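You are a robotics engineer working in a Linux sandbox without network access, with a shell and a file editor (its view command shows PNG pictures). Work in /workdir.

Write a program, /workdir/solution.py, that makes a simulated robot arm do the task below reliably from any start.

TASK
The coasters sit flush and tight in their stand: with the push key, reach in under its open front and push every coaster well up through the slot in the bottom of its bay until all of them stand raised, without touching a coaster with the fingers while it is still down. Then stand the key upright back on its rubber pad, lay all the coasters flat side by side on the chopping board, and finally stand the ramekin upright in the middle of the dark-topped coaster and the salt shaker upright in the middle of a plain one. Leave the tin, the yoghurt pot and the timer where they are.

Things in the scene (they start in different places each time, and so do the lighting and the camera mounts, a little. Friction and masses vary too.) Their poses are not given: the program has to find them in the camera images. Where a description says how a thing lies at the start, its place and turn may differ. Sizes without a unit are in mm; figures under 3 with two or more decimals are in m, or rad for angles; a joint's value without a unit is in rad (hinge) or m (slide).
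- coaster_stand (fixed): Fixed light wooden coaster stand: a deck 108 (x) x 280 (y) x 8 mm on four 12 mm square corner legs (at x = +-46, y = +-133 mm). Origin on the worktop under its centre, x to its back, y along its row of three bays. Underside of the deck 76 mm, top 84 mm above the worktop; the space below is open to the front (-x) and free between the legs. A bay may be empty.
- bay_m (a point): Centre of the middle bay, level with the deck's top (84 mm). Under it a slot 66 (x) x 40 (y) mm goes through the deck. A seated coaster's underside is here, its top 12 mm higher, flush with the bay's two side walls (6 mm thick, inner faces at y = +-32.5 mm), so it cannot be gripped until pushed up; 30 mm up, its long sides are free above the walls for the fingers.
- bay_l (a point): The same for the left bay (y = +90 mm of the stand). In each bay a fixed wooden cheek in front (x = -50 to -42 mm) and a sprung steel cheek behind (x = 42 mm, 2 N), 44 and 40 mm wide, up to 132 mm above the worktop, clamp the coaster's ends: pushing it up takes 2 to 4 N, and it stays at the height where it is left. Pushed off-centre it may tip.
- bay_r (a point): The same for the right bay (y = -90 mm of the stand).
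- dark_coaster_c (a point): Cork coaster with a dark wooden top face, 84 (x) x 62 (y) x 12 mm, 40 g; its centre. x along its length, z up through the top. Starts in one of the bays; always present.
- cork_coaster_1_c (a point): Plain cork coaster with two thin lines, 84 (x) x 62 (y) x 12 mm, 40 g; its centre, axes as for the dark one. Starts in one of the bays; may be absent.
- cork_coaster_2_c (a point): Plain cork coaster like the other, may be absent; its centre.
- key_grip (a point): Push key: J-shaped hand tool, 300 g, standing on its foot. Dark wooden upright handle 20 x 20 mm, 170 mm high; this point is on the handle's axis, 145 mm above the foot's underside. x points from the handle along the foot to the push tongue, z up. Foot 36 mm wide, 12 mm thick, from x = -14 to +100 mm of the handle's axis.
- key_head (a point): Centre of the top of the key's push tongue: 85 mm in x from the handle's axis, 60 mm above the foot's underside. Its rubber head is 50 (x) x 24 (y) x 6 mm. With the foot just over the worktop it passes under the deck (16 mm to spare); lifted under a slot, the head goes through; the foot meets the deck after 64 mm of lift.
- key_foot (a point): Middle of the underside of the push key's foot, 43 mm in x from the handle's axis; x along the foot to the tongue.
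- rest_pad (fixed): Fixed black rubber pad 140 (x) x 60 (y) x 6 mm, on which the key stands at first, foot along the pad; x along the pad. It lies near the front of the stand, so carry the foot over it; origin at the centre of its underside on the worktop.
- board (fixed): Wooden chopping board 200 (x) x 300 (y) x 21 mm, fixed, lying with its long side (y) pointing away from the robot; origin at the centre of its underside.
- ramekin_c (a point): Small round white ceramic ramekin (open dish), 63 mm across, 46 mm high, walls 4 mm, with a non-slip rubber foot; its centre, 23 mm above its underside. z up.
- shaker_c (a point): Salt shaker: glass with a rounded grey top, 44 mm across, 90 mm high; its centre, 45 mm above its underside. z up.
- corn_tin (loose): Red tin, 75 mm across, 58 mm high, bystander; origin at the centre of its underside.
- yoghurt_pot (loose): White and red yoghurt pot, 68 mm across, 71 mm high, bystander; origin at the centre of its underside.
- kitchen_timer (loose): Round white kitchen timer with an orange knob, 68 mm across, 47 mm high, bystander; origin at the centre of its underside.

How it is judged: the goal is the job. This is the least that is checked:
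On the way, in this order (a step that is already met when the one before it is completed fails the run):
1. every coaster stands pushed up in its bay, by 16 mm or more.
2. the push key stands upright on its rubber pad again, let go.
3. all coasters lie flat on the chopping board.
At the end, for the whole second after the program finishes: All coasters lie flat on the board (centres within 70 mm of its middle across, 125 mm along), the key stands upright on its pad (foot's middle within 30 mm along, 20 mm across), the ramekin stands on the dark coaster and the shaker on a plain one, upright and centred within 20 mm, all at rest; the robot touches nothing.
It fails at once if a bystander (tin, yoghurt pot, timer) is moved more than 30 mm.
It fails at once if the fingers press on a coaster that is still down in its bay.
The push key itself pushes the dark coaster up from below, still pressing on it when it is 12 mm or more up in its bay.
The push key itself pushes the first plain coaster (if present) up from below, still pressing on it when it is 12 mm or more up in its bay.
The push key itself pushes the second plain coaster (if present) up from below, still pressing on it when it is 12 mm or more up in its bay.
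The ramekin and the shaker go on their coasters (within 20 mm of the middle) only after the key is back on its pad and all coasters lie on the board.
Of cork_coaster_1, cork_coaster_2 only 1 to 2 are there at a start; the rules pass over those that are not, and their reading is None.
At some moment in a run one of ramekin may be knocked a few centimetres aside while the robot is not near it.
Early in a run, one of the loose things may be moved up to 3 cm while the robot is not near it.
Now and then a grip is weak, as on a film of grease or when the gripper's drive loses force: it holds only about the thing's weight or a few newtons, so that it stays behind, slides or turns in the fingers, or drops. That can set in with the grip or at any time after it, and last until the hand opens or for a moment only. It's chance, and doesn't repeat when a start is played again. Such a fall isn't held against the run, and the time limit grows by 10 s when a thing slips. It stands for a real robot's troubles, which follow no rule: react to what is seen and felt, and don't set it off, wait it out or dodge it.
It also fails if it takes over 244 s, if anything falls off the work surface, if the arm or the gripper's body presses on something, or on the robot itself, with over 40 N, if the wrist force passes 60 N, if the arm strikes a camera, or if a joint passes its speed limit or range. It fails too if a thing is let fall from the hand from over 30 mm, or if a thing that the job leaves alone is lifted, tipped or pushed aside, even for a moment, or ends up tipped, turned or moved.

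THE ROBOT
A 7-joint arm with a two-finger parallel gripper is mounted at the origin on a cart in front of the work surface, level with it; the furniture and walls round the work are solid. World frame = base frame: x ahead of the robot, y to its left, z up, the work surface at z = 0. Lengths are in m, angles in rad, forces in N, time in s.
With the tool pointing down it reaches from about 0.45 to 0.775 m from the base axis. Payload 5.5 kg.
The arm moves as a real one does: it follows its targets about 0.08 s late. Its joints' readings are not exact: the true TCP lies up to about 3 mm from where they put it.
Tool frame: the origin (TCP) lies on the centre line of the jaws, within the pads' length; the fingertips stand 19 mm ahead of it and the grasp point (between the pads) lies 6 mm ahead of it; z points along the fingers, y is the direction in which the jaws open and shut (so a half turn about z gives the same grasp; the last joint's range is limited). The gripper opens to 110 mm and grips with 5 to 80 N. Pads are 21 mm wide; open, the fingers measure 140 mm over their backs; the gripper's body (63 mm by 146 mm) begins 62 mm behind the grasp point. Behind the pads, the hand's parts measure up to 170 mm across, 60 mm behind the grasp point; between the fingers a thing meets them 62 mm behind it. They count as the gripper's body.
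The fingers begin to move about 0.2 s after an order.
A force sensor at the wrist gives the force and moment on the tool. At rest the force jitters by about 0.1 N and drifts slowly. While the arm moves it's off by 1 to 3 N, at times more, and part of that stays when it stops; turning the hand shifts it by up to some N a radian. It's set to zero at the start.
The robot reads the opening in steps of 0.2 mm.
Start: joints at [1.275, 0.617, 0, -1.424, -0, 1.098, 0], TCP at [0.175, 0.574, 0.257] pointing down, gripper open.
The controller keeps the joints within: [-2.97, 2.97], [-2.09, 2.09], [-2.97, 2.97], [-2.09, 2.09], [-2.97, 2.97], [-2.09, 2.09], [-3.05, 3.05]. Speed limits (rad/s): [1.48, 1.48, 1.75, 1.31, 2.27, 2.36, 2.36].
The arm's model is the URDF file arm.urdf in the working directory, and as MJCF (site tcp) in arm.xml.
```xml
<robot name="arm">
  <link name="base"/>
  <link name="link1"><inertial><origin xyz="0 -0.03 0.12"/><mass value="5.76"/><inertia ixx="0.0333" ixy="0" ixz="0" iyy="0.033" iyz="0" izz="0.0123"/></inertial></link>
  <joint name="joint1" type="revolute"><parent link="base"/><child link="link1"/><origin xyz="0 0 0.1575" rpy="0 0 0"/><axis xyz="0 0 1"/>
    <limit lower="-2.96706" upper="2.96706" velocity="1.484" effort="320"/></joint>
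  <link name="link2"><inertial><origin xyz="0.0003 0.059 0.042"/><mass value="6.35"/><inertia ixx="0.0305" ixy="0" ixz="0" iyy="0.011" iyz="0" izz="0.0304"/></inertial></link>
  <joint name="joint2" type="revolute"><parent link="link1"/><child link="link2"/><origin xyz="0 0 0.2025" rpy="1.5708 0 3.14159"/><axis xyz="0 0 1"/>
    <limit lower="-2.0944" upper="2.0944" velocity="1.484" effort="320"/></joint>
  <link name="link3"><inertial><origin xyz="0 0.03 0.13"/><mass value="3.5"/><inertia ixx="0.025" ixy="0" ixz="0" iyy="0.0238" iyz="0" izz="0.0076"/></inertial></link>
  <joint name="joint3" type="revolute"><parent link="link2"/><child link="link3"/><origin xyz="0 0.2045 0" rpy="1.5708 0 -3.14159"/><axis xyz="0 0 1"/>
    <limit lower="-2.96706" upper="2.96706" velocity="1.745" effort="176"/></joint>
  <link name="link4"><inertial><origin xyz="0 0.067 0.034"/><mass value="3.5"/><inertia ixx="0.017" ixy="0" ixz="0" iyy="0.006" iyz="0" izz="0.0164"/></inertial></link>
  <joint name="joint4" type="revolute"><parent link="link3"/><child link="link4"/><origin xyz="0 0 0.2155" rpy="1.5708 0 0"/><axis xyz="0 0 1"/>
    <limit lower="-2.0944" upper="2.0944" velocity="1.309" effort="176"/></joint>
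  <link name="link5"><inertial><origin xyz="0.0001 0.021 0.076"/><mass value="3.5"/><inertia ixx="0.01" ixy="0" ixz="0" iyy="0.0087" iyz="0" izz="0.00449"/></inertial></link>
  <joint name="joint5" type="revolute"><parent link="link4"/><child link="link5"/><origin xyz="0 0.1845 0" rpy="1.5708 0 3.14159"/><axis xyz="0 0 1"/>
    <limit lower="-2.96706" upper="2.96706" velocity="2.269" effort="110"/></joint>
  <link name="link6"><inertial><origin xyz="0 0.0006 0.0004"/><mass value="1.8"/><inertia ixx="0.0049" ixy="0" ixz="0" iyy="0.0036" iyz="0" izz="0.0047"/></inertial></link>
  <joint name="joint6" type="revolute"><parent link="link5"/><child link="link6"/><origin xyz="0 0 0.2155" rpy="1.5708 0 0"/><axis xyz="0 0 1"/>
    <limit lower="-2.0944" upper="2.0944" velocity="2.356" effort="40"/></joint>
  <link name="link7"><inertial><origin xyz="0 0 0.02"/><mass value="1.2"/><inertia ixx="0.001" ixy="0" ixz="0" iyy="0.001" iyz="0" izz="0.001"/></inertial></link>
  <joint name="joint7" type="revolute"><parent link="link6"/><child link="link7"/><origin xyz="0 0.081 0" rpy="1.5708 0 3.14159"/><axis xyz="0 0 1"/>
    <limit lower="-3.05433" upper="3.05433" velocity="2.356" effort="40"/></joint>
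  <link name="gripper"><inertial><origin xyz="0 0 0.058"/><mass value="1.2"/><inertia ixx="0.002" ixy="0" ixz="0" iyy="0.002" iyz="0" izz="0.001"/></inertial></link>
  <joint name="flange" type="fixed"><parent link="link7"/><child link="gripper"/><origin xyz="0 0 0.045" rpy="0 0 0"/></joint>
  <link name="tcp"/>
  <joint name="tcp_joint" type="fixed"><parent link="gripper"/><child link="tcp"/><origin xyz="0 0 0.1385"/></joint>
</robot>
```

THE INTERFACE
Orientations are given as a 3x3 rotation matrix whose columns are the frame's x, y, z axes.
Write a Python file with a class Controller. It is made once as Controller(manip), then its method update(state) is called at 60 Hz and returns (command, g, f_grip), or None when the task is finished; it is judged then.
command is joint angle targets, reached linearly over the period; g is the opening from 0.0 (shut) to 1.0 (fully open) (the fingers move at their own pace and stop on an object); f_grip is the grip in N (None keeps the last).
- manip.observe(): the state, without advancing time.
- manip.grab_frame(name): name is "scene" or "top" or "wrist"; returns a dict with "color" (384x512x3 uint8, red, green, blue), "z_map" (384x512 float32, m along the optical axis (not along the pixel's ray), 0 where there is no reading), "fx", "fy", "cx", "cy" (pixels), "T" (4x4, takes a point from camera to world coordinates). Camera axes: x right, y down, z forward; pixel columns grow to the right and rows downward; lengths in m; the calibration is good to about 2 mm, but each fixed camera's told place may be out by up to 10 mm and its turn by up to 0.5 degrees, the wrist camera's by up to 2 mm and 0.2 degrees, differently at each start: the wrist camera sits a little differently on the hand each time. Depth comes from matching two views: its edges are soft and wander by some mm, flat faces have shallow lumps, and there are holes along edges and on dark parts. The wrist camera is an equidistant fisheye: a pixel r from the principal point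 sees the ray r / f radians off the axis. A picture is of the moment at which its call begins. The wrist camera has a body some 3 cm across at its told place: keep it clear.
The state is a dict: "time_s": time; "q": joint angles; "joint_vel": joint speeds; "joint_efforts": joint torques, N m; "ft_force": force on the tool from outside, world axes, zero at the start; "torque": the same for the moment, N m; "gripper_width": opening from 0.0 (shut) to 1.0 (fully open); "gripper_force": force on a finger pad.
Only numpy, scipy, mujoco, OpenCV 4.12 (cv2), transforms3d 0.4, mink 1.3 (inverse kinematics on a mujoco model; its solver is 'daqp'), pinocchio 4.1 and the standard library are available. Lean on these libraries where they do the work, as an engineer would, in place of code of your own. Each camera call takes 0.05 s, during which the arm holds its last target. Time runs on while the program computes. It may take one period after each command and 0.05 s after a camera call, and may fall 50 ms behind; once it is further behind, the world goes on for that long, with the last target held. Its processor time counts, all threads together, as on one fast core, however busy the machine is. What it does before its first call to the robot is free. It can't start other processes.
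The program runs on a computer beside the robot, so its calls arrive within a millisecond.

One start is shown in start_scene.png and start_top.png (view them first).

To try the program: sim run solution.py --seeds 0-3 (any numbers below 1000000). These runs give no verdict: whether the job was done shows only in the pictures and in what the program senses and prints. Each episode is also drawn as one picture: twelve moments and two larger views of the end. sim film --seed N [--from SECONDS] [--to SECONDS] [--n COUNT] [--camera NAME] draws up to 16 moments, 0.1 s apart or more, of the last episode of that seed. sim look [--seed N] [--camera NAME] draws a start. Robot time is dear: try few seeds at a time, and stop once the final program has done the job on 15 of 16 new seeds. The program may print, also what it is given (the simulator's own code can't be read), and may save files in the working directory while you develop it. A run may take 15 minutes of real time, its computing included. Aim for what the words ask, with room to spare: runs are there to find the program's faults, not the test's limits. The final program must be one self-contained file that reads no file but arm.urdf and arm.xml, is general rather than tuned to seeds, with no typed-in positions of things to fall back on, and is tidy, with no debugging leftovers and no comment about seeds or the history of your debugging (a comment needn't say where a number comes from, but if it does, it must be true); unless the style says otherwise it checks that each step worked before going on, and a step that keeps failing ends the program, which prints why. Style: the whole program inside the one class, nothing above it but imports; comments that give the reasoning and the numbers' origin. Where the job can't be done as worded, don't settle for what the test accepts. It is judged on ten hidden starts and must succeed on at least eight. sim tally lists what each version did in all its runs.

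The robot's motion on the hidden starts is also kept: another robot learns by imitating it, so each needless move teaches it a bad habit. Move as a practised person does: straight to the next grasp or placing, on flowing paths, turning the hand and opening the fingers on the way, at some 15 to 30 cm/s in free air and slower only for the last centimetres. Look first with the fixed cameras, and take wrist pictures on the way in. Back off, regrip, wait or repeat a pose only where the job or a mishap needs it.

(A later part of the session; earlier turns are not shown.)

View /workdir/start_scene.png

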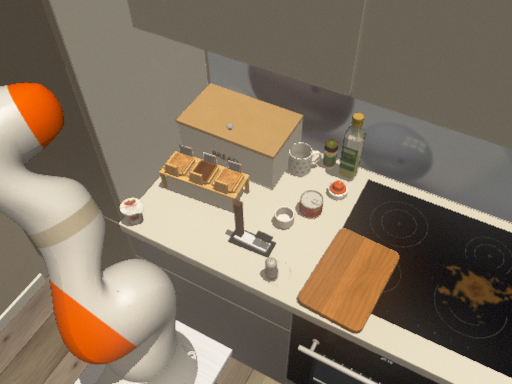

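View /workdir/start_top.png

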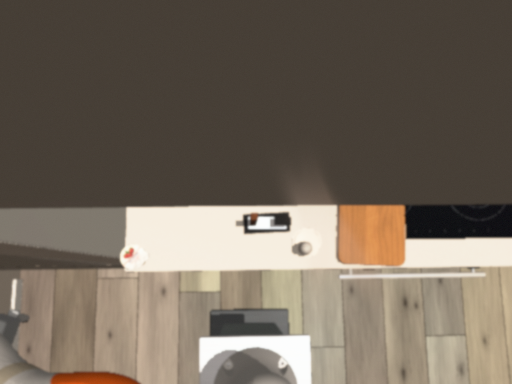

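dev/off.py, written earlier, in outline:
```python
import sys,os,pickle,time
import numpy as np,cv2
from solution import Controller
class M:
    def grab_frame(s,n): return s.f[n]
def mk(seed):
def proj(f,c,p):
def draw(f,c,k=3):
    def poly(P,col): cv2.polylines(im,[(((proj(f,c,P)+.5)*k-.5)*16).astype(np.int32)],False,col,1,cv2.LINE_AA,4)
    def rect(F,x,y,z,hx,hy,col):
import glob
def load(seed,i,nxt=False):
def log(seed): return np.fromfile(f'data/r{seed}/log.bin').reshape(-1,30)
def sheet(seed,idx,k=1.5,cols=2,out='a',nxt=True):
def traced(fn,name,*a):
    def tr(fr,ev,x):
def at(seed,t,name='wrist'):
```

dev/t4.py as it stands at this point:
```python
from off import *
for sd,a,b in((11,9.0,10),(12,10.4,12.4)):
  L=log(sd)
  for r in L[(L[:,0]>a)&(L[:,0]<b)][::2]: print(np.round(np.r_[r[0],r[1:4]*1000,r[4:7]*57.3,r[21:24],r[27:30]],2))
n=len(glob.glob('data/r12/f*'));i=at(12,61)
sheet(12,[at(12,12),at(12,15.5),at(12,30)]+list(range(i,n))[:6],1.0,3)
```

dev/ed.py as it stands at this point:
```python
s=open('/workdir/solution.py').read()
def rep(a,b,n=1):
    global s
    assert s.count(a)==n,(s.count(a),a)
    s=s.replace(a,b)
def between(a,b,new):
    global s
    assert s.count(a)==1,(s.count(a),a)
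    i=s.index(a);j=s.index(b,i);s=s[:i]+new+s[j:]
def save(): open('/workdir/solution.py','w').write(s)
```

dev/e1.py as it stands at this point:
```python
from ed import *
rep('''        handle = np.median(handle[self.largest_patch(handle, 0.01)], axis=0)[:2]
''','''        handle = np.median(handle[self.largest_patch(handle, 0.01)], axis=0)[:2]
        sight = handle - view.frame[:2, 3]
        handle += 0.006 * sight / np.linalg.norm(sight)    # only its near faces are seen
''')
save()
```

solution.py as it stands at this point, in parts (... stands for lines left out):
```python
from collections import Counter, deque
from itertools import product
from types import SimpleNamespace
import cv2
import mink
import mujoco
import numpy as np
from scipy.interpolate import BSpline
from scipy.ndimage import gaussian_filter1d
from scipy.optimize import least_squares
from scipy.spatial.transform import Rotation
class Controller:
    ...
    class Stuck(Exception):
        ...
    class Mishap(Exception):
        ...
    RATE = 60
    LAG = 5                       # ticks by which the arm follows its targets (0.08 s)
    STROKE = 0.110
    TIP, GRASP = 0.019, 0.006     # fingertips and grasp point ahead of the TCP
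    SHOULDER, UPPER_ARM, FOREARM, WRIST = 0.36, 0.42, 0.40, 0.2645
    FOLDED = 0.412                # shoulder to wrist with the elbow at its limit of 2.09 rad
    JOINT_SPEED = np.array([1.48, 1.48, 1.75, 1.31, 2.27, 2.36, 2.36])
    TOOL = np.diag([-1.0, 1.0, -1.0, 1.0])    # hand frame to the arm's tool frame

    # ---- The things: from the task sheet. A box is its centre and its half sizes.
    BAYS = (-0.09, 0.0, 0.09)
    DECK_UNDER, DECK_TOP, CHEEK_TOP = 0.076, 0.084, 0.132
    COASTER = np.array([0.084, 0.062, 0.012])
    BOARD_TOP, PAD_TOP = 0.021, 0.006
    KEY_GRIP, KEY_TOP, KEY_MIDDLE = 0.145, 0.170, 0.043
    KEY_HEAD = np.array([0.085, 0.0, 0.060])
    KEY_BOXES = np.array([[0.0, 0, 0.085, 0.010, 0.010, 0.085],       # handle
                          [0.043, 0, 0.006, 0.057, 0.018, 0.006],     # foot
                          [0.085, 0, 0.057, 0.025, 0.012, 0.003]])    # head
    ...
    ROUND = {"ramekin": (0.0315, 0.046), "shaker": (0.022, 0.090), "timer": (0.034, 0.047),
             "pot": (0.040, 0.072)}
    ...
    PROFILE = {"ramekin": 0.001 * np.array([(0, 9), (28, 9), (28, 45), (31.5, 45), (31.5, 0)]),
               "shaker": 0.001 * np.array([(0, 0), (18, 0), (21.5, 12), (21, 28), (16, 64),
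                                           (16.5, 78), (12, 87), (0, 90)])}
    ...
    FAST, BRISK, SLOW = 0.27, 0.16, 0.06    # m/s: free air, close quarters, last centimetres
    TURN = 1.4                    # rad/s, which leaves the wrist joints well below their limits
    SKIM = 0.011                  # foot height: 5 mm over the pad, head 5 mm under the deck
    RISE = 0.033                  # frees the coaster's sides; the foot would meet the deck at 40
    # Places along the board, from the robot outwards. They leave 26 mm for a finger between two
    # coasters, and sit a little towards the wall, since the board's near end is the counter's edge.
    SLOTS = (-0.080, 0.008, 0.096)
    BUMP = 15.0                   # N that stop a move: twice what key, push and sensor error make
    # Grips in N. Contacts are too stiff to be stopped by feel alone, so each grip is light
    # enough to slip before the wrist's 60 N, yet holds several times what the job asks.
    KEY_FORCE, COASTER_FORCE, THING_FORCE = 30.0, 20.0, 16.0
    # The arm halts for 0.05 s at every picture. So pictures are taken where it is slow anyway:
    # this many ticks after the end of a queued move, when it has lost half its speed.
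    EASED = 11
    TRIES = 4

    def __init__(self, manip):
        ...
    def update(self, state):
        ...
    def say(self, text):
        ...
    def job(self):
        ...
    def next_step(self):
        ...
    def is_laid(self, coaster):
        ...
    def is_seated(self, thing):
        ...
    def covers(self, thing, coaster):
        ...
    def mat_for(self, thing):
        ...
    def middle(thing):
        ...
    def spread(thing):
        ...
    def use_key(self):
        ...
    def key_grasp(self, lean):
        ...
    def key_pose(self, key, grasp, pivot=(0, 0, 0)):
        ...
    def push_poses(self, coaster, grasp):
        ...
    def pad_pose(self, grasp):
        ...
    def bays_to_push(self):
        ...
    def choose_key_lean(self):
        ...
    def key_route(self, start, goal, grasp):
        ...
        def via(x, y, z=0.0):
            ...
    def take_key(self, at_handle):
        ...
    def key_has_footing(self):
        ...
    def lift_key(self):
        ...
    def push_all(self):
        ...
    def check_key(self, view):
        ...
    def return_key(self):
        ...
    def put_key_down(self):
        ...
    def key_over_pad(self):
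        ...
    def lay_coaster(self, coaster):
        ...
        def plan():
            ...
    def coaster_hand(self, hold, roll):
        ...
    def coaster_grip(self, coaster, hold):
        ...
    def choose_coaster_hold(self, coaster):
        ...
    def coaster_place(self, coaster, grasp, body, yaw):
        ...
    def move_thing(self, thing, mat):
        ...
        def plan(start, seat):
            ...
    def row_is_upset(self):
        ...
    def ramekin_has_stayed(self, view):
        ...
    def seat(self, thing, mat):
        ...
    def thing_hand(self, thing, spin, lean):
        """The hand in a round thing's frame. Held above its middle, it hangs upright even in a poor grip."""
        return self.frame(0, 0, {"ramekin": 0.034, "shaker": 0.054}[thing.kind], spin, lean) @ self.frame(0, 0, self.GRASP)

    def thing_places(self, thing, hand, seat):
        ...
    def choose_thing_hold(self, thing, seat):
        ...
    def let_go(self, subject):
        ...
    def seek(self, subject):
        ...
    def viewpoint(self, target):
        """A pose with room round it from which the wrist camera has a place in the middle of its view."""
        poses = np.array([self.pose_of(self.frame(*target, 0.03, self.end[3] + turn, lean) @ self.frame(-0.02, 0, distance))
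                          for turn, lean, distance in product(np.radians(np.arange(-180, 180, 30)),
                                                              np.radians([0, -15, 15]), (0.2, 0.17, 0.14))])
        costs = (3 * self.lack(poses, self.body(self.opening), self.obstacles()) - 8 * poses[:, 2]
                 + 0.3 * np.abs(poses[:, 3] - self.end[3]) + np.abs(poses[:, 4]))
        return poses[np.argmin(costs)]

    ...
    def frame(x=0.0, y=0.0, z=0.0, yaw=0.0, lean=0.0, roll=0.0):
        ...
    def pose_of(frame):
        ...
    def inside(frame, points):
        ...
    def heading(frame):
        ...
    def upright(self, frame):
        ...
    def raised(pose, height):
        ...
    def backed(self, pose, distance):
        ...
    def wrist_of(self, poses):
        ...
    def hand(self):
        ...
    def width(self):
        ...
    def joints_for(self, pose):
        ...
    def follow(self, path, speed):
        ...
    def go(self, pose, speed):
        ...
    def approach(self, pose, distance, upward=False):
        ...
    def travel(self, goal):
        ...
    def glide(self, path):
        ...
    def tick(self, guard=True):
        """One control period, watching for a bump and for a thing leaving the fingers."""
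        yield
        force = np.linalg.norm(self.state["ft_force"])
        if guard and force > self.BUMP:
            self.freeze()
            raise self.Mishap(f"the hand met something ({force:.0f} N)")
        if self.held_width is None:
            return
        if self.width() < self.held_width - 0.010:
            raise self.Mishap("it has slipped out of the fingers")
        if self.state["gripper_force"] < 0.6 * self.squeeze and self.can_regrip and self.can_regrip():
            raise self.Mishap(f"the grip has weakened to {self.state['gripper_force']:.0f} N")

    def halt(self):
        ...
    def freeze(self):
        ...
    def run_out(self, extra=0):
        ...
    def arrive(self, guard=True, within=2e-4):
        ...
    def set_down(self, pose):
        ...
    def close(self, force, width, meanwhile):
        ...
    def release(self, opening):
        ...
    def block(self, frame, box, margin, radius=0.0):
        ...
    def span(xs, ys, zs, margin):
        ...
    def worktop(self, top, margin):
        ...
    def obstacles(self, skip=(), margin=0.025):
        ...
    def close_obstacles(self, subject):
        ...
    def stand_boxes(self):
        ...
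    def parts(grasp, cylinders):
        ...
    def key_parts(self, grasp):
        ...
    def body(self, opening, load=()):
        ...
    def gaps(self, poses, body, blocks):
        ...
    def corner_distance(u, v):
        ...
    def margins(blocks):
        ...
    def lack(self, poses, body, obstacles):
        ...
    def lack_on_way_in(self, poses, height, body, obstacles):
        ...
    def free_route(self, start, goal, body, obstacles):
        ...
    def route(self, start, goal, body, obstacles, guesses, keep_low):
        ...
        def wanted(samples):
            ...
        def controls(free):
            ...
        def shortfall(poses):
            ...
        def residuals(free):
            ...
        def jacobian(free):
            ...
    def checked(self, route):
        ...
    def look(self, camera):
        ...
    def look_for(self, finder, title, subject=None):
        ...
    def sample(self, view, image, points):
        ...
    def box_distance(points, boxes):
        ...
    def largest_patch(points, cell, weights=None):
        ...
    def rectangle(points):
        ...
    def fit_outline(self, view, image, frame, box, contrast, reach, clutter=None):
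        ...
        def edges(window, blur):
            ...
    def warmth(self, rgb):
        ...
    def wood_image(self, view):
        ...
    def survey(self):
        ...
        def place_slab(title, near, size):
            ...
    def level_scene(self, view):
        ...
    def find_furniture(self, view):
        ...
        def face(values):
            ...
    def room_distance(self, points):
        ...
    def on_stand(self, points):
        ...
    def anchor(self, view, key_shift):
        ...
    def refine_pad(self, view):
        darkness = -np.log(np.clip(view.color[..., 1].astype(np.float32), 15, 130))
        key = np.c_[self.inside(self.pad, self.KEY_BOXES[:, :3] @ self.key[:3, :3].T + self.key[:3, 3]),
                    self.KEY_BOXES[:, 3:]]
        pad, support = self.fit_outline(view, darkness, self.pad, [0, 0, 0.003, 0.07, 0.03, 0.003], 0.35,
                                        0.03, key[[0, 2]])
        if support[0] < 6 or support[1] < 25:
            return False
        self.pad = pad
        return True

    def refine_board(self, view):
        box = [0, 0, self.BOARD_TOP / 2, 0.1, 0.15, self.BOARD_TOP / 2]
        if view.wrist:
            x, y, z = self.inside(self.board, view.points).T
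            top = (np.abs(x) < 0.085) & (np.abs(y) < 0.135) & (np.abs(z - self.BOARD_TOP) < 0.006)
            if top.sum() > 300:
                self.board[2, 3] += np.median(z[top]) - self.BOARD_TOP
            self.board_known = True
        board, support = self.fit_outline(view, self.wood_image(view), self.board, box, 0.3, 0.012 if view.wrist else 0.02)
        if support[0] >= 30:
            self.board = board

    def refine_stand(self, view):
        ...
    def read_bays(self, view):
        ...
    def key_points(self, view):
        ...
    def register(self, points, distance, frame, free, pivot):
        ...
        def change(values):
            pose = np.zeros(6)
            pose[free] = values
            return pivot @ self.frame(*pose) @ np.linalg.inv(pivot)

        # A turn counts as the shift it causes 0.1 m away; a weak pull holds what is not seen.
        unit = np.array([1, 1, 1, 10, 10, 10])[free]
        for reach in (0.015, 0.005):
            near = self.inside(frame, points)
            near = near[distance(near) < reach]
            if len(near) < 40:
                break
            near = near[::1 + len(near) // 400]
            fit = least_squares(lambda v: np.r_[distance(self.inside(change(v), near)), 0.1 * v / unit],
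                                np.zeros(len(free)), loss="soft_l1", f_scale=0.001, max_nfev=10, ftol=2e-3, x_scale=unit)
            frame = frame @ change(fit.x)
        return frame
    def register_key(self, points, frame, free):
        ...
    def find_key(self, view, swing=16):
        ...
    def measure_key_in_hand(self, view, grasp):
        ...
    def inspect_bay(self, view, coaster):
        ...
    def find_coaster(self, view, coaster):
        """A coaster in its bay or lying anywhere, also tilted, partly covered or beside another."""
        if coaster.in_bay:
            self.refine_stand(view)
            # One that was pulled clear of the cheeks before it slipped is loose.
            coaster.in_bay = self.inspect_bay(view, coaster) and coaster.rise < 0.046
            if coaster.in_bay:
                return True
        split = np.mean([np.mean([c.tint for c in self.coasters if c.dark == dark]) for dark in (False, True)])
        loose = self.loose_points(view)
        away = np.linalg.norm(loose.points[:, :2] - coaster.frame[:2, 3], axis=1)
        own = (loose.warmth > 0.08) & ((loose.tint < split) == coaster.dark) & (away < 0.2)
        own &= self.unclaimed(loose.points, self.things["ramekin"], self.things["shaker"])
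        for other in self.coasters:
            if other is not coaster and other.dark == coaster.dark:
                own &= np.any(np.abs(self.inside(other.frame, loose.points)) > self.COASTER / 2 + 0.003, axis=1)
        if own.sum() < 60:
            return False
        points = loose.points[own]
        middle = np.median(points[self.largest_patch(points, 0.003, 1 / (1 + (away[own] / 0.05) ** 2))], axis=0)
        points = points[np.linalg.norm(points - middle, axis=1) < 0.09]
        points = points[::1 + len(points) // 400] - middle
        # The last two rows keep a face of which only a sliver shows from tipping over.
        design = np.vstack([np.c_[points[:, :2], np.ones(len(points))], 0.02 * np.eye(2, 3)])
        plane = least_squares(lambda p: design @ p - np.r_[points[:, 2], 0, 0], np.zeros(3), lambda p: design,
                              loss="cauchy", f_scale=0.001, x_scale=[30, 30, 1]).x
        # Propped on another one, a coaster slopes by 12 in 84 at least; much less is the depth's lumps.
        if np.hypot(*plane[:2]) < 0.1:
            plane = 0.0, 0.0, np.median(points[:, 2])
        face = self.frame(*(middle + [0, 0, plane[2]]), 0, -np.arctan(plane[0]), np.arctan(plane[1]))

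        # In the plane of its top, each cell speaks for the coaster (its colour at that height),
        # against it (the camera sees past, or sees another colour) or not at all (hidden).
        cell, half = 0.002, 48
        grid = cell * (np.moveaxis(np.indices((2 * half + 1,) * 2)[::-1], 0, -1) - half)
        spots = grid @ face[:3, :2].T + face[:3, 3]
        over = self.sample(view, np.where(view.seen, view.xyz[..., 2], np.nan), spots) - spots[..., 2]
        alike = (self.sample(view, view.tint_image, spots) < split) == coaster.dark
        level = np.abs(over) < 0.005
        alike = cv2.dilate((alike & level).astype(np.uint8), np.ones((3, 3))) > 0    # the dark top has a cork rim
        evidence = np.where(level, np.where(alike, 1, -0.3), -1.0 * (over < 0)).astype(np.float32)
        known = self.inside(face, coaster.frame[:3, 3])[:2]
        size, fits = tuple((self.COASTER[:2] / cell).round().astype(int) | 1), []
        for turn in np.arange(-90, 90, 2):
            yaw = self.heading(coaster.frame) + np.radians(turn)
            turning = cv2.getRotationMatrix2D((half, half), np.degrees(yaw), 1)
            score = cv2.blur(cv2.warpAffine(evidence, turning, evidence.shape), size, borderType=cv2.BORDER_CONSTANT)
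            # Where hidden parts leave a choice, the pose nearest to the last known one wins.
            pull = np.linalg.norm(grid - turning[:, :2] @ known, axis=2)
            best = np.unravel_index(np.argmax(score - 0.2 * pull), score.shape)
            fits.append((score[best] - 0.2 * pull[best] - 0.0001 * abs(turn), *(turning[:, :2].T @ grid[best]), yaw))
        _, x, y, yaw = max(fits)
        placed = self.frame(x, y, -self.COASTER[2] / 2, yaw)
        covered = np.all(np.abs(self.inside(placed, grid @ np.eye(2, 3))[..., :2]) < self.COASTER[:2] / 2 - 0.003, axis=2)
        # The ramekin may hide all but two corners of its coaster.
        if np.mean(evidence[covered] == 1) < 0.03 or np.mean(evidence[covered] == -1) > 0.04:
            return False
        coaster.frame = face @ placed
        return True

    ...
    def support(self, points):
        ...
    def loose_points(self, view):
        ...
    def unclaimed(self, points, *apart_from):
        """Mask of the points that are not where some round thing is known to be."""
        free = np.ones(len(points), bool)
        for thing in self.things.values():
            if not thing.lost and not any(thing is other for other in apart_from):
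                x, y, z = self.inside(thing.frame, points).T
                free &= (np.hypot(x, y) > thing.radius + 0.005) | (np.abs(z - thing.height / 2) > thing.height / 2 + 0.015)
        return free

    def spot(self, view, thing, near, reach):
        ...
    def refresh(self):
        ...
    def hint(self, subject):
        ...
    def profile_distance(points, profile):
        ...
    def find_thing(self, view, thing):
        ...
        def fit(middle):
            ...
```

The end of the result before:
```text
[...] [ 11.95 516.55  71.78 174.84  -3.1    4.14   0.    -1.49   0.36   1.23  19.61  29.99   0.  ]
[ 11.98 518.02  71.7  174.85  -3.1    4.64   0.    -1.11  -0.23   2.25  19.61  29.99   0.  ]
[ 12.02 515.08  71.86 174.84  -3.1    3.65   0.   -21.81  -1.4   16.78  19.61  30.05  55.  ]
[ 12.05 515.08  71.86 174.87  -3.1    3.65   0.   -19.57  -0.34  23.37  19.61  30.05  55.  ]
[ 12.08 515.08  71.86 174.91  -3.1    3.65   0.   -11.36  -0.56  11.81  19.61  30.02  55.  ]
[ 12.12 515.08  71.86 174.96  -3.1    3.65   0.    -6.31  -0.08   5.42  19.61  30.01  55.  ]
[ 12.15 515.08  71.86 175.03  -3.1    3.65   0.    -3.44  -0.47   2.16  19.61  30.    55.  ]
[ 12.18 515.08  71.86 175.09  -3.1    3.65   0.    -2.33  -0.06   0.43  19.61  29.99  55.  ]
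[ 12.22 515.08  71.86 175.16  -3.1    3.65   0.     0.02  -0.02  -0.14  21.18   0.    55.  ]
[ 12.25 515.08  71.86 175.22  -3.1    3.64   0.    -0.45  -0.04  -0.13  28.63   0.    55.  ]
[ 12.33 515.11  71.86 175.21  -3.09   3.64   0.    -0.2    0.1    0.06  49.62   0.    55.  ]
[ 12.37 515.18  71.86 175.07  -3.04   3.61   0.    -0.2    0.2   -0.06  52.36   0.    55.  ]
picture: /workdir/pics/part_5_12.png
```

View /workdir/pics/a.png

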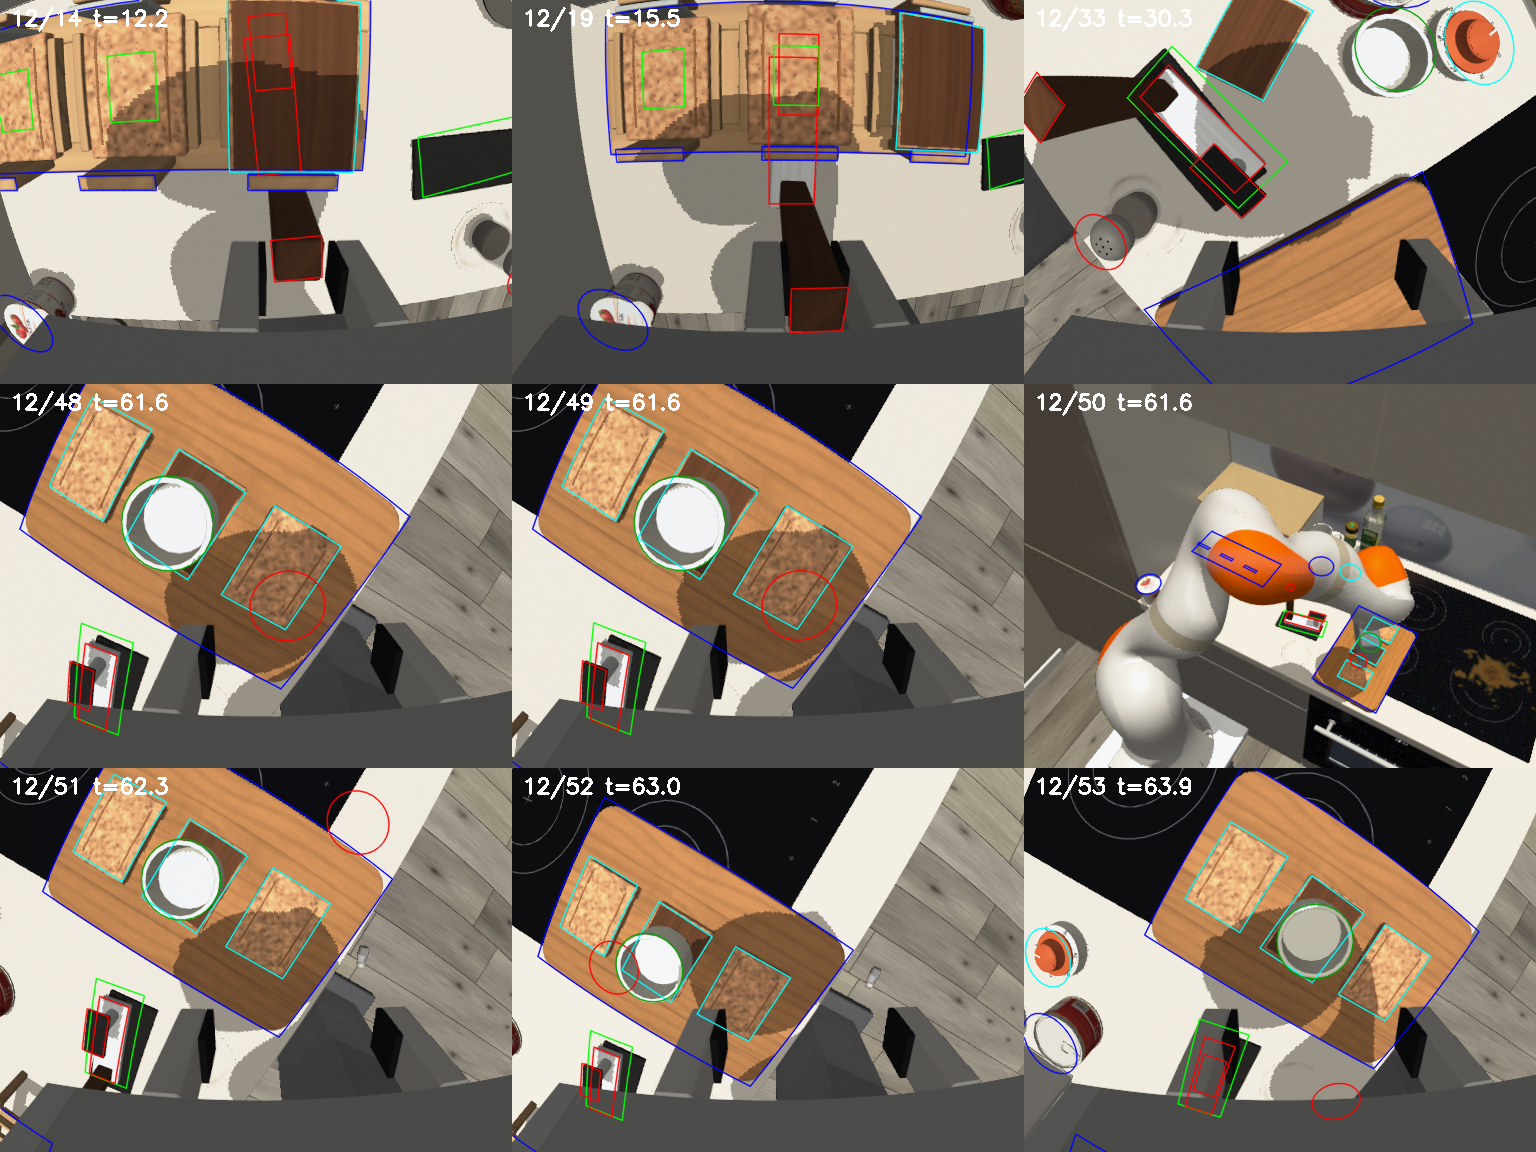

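```bash
cd /workdir && cat > dev/t4.py <<'E'
from off import *
P=lambda c,F: None if F is None else np.round(c.pose_of(F)*[1000,1000,1000,57.3,57.3,57.3],1)[:4]
for sd in range(2,13):
    c,f=load(sd,1);v=c.look('wrist');c.find_key(v);c.pad=c.upright(c.key)@c.frame(c.KEY_MIDDLE);c.pad[2,3]=c.level;p0=c.pad
    r,l=traced(c.refine_pad,'refine_pad',v);print(sd,r,l['support'],P(c,np.linalg.inv(p0)@l['pad']))
sheet(12,[1,3,at(12,25.0),at(12,25.7)],1.5,2)
E
cd dev && python3 t4.py
```

View /workdir/pics/a.png

```text
2 False [ 4. 72.] [-1.  -7.5  0.  -3.5]
3 True [ 8. 86.] [-0.7  2.3  0.  -0.8]
4 True [ 9. 86.] [-4.2  5.9  0.  -1.2]
5 True [ 7. 86.] [0.5 1.  0.  5.2]
6 True [ 7. 86.] [-1.3  6.4  0.   3.4]
7 True [ 8. 86.] [7.7 7.4 0.  0.6]
8 True [ 6. 56.] [ 4.1  5.   0.  -2.5]
9 True [ 7. 86.] [-0.7 -1.5  0.  -3.7]
10 True [ 9. 86.] [-9.8  0.8  0.   2.7]
11 False [ 5. 86.] [ 7.7 -0.2  0.  -4.2]
12 False [ 4. 68.] [-7.9 -9.3  0.  -5.1]
```

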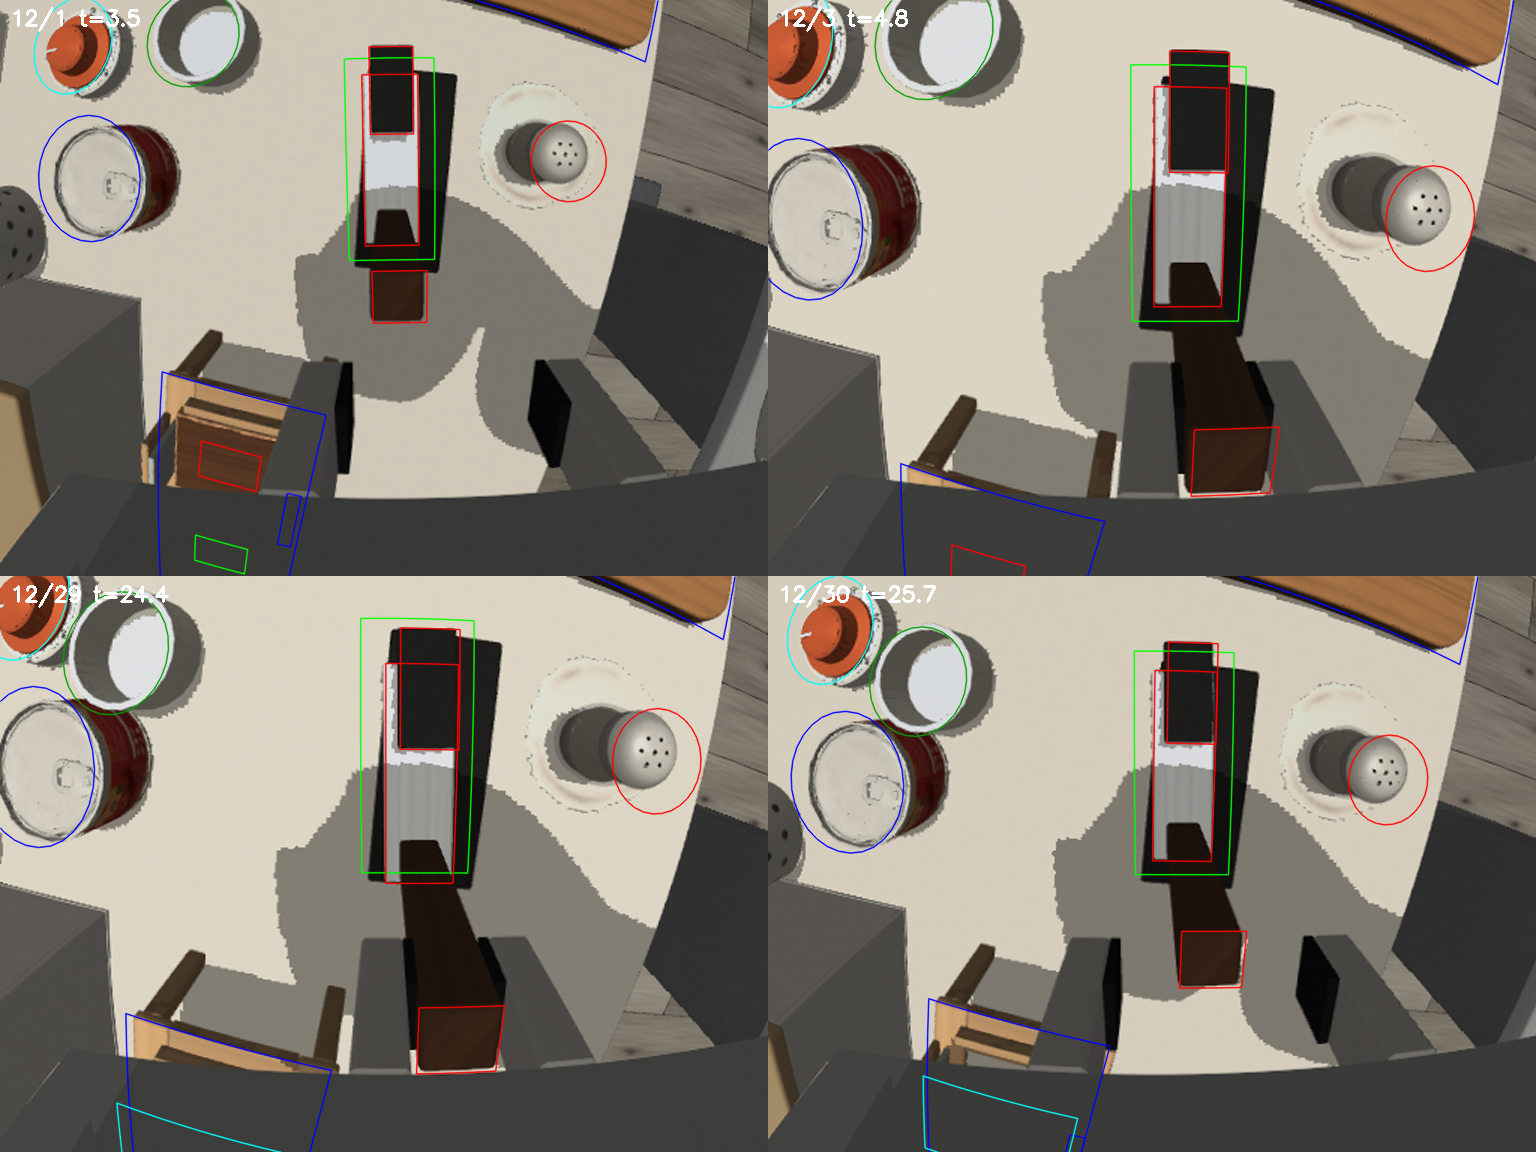

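```bash
cd /workdir && cat > dev/e1.py <<'E'
from ed import *
rep("        if support[0] < 6 or support[1] < 25:\n","        if support[0] < 3 or support[1] < 25:    # the key hides most of the short sides\n")
rep("if self.width() < self.held_width - 0.010:","if self.width() < 0.8 * self.held_width:")
rep('''        return self.frame(0, 0, {"ramekin": 0.034, "shaker": 0.054}[thing.kind], spin, lean) @ self.frame(0, 0, self.GRASP)
''','''        height = {"ramekin": 0.034, "shaker": 0.054}[thing.kind]
        return self.frame(0, 0, height, spin, lean) @ self.frame(0, 0, self.GRASP)
''')
rep('''        poses = np.array([self.pose_of(self.frame(*target, 0.03, self.end[3] + turn, lean) @ self.frame(-0.02, 0, distance))
                          for turn, lean, distance in product(np.radians(np.arange(-180, 180, 30)),
                                                              np.radians([0, -15, 15]), (0.2, 0.17, 0.14))])
''','''        choices = product(self.end[3] + np.radians(np.arange(-180, 180, 30)), np.radians([0, -15, 15]),
                          (0.2, 0.17, 0.14))
        poses = np.array([self.pose_of(self.frame(*target, 0.03, yaw, lean) @ self.frame(-0.02, 0, distance))
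                          for yaw, lean, distance in choices])
''')
rep('''        board, support = self.fit_outline(view, self.wood_image(view), self.board, box, 0.3, 0.012 if view.wrist else 0.02)
''','''        reach = 0.012 if view.wrist else 0.02
        board, support = self.fit_outline(view, self.wood_image(view), self.board, box, 0.3, reach)
''')
rep('''                                np.zeros(len(free)), loss="soft_l1", f_scale=0.001, max_nfev=10, ftol=2e-3, x_scale=unit)
''','''                                np.zeros(len(free)), loss="soft_l1", f_scale=0.001, max_nfev=10, ftol=2e-3,
                                x_scale=unit)
''')
rep('''        covered = np.all(np.abs(self.inside(placed, grid @ np.eye(2, 3))[..., :2]) < self.COASTER[:2] / 2 - 0.003, axis=2)
''','''        cells = self.inside(placed, grid @ np.eye(2, 3))[..., :2]
        covered = np.all(np.abs(cells) < self.COASTER[:2] / 2 - 0.003, axis=2)
''')
rep('''                free &= (np.hypot(x, y) > thing.radius + 0.005) | (np.abs(z - thing.height / 2) > thing.height / 2 + 0.015)
''','''                free &= (np.hypot(x, y) > thing.radius + 0.005) | (z < -0.015) | (z > thing.height + 0.015)
''')
save()
E
cd dev && python3 e1.py; cat > t6.py <<'E'
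from off import *
ims=[]
for sd in map(int,sys.argv[1:]):
    L,P,Q=motion(sd);t=L[:,0];v=np.linalg.norm(np.diff(Q,axis=0),axis=1)/np.diff(t)
    im=np.full((330,1800,3),255,np.uint8);X=lambda t:(t/55*1800).astype(int)
    for y in (.1,.2,.3): cv2.line(im,(0,int(320-y*900)),(1800,int(320-y*900)),(220,220,220))
    for s in range(0,55,5): cv2.putText(im,str(s),(int(s/55*1800),14),0,.45,(0,0,0))
    cv2.polylines(im,[np.c_[X(t[1:]),320-v*900].astype(np.int32)],False,(200,0,0))
    cv2.polylines(im,[np.c_[X(t),320-Q[:,2]*900].astype(np.int32)],False,(0,160,0))
    cv2.polylines(im,[np.c_[X(t),320-L[:,27]].astype(np.int32)],False,(0,0,220))
    ims.append(im);print(sd,'still share',np.mean(v<.005),'path',np.sum(v*np.diff(t)))
cv2.imwrite('pics/m.png',np.vstack(ims))
E
python3 t6.py 6 7 8; cd ..; awk 'length>120{print FILENAME":"FNR": "length}' solution.py; python3 -m pyflakes solution.py 2>&1 | head
```

View /workdir/pics/m.png

```text
6 still share 0.09171322160148976 path 4.353987426441254
7 still share 0.08321579689703808 path 6.466298124789633
8 still share 0.07994579945799458 path 6.7907893124219285
```

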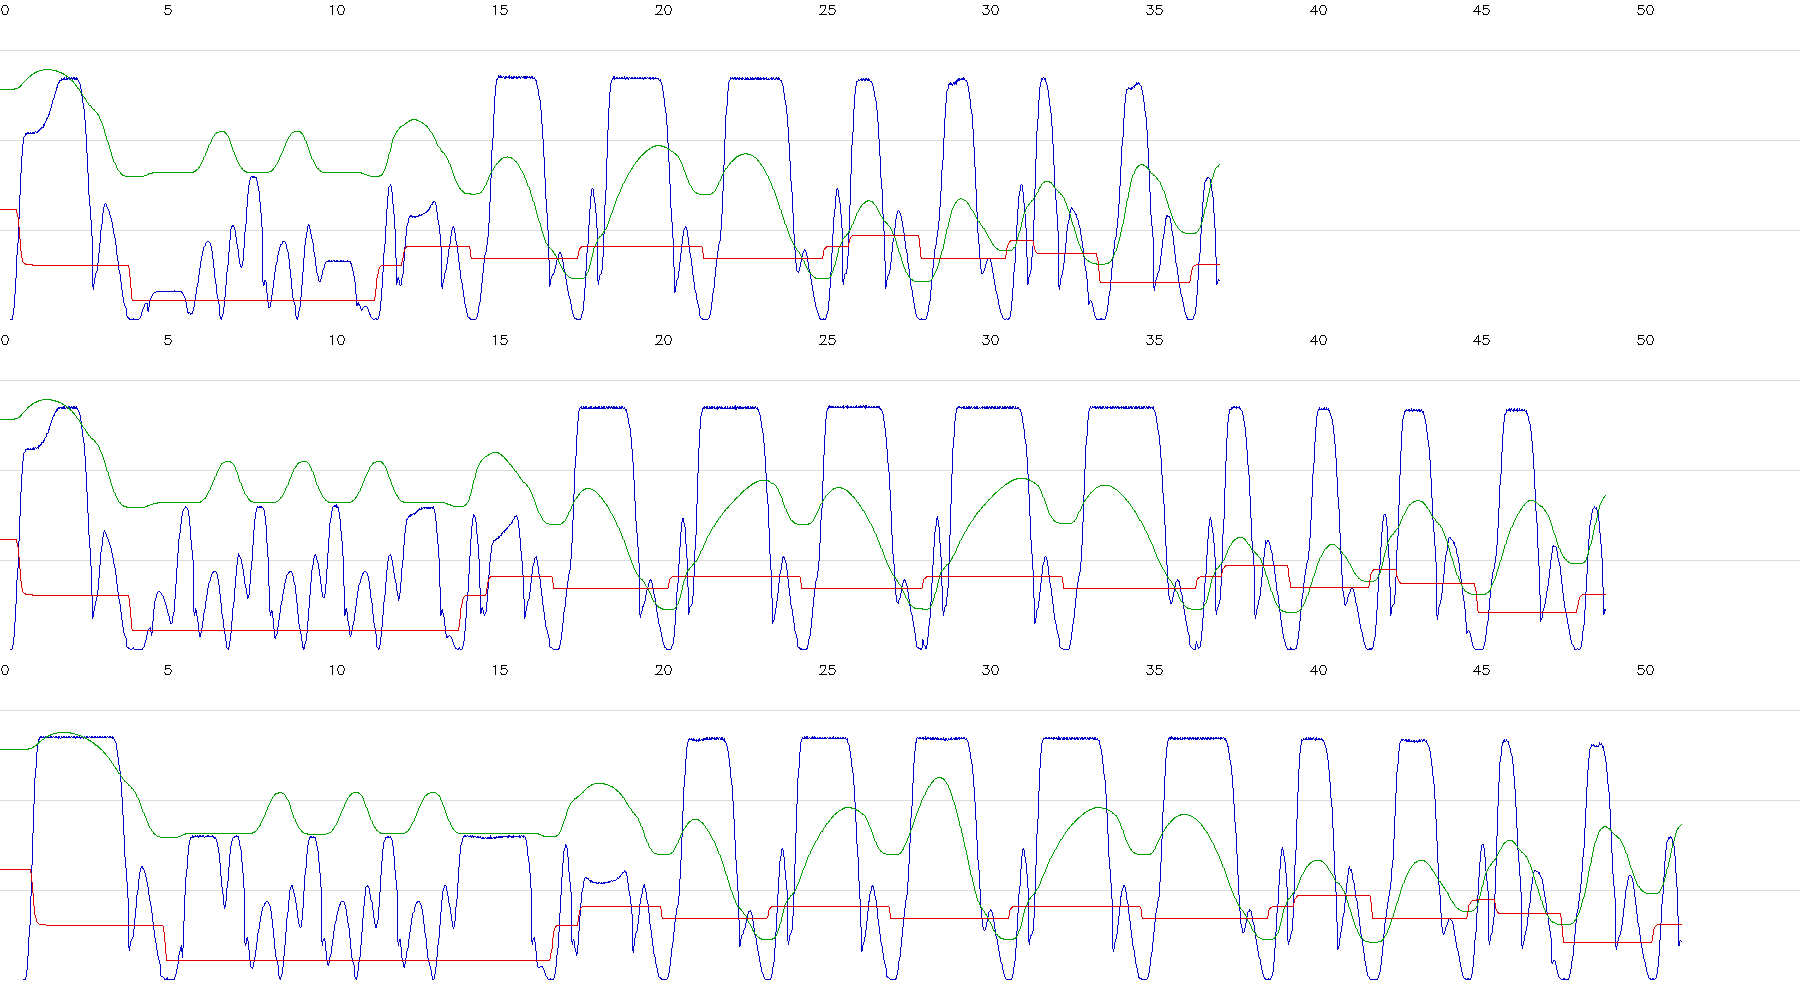

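```bash
cd /workdir && cat > dev/e1.py <<'E'
from ed import *
rep('''    # Grips in N. Contacts are too stiff to be stopped by feel alone, so each grip is light
    # enough to slip before the wrist's 60 N, yet holds several times what the job asks.
''','''    # Grips in N. Contacts are too stiff to be stopped by feel alone, so each grip is kept
    # light: a held thing that is pressed onto something should slip and spare the wrist.
''')
rep("    DECK_UNDER, DECK_TOP, CHEEK_TOP = 0.076, 0.084, 0.132\n","    DECK_TOP, CHEEK_TOP = 0.084, 0.132\n") if s.count("DECK_UNDER")==1 else None
save()
E
cd dev && python3 e1.py; cd ..; python3 - <<'E'
import ast,collections,re
src=open('solution.py').read();t=ast.parse(src)
loads=collections.Counter(n.attr for n in ast.walk(t) if isinstance(n,ast.Attribute) and isinstance(n.ctx,ast.Load))
cls=[n for n in t.body if isinstance(n,ast.ClassDef)][0]
names={n.name for n in cls.body if isinstance(n,(ast.FunctionDef,ast.ClassDef))}|{m.id for n in cls.body if isinstance(n,ast.Assign) for x in n.targets for m in ast.walk(x) if isinstance(m,ast.Name)}|{n.attr for n in ast.walk(t) if isinstance(n,ast.Attribute) and isinstance(n.ctx,ast.Store)}
print('unused attrs',[n for n in names if not loads[n]])
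for f in ast.walk(cls):
    if isinstance(f,ast.FunctionDef):
        st={n.id for n in ast.walk(f) if isinstance(n,ast.Name) and isinstance(n.ctx,ast.Store)}|{a.arg for a in f.args.args}
        ld={n.id for n in ast.walk(f) if isinstance(n,ast.Name) and isinstance(n.ctx,ast.Load)}
        if st-ld-{'_','self'}: print(f.name,st-ld-{'_','self'})
print([type(n).__name__ for n in t.body]); print(re.findall(r'(?i).*(seed|debug|dbg|todo).*',src))
E
sim run solution.py --seeds 1000-1003
```

```text
unused attrs ['__init__', 'jnt_range']
['ImportFrom', 'ImportFrom', 'ImportFrom', 'Import', 'Import', 'Import', 'Import', 'ImportFrom', 'ImportFrom', 'ImportFrom', 'ImportFrom', 'ClassDef']
[]
seed 1000: ran (61.98 s, 0.87 s of it while the program computed)
  peaks (forces smoothed over 0.04 s; joint_speed as a share of its limit): {'wrist_N': 38.78, 'joint_speed': 0.84}
  printed:
       8.6 s  plain coaster of the right bay is up by 32 mm
      10.9 s  plain coaster of the middle bay is up by 31 mm
      13.2 s  key: it has slipped by 6 mm
      16.0 s  key: it has slipped by 5 mm
      19.8 s  dark coaster of the left bay is up by 35 mm
      24.4 s  key is back on its pad
      31.1 s  plain coaster of the right bay lies on the board
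      38.9 s  plain coaster of the middle bay lies on the board
      47.2 s  dark coaster of the left bay lies on the board
      54.8 s  ramekin stands on the dark coaster of the left bay
      60.5 s  shaker stands on the plain coaster of the right bay
      60.7 s  done
seed 1001: ran (54.64 s, 0.31 s of it while the program computed)
  peaks (forces smoothed over 0.04 s; joint_speed as a share of its limit): {'wrist_N': 6.83, 'joint_speed': 0.64}
  printed:
       7.3 s  plain coaster of the right bay is up by 31 mm
       9.6 s  plain coaster of the middle bay is up by 31 mm
      12.0 s  dark coaster of the left bay is up by 32 mm
      15.4 s  key is back on its pad
      21.8 s  plain coaster of the right bay lies on the board
      29.4 s  plain coaster of the middle bay lies on the board
      37.6 s  dark coaster of the left bay lies on the board
      47.0 s  ramekin stands on the dark coaster of the left bay
      53.2 s  shaker stands on the plain coaster of the middle bay
      53.3 s  done
seed 1002: ran (70.09 s, 0.26 s of it while the program computed)
  peaks (forces smoothed over 0.04 s; joint_speed as a share of its limit): {'wrist_N': 6.54, 'joint_speed': 0.69}
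  printed:
       6.6 s  plain coaster of the left bay is up by 31 mm
       8.9 s  dark coaster of the middle bay is up by 32 mm
      11.2 s  plain coaster of the right bay is up by 31 mm
      14.3 s  key is back on its pad
      20.4 s  plain coaster of the right bay lies on the board
      27.7 s  dark coaster of the middle bay lies on the board
      35.5 s  plain coaster of the left bay lies on the board
      40.6 s  ramekin stands on the dark coaster of the middle bay
      42.6 s  the ramekin has been knocked 85 mm aside
      49.5 s  ramekin stands aside
      54.3 s  dark coaster of the middle bay lies on the board
      56.8 s  set the ramekin: the grip has weakened to 6 N
      62.7 s  ramekin stands on the dark coaster of the middle bay
      68.6 s  shaker stands on the plain coaster of the right bay
      68.8 s  done
seed 1003: ran (45.55 s, 1.28 s of it while the program computed)
  peaks (forces smoothed over 0.04 s; joint_speed as a share of its limit): {'wrist_N': 26.18, 'joint_speed': 0.71}
  printed:
       9.9 s  plain coaster of the right bay is up by 32 mm
      12.3 s  dark coaster of the middle bay is up by 32 mm
      17.7 s  key is back on its pad
      24.0 s  plain coaster of the right bay lies on the board
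      31.2 s  dark coaster of the middle bay lies on the board
      37.4 s  ramekin stands on the dark coaster of the middle bay
      44.1 s  shaker stands on the plain coaster of the right bay
      44.2 s  done
seed 1000 drawn, picture: /workdir/pics/film_56_1000.png
seed 1001 drawn, picture: /workdir/pics/film_56_1001.png
seed 1002 drawn, picture: /workdir/pics/film_56_1002.png
seed 1003 drawn, picture: /workdir/pics/film_56_1003.png
4 run
```

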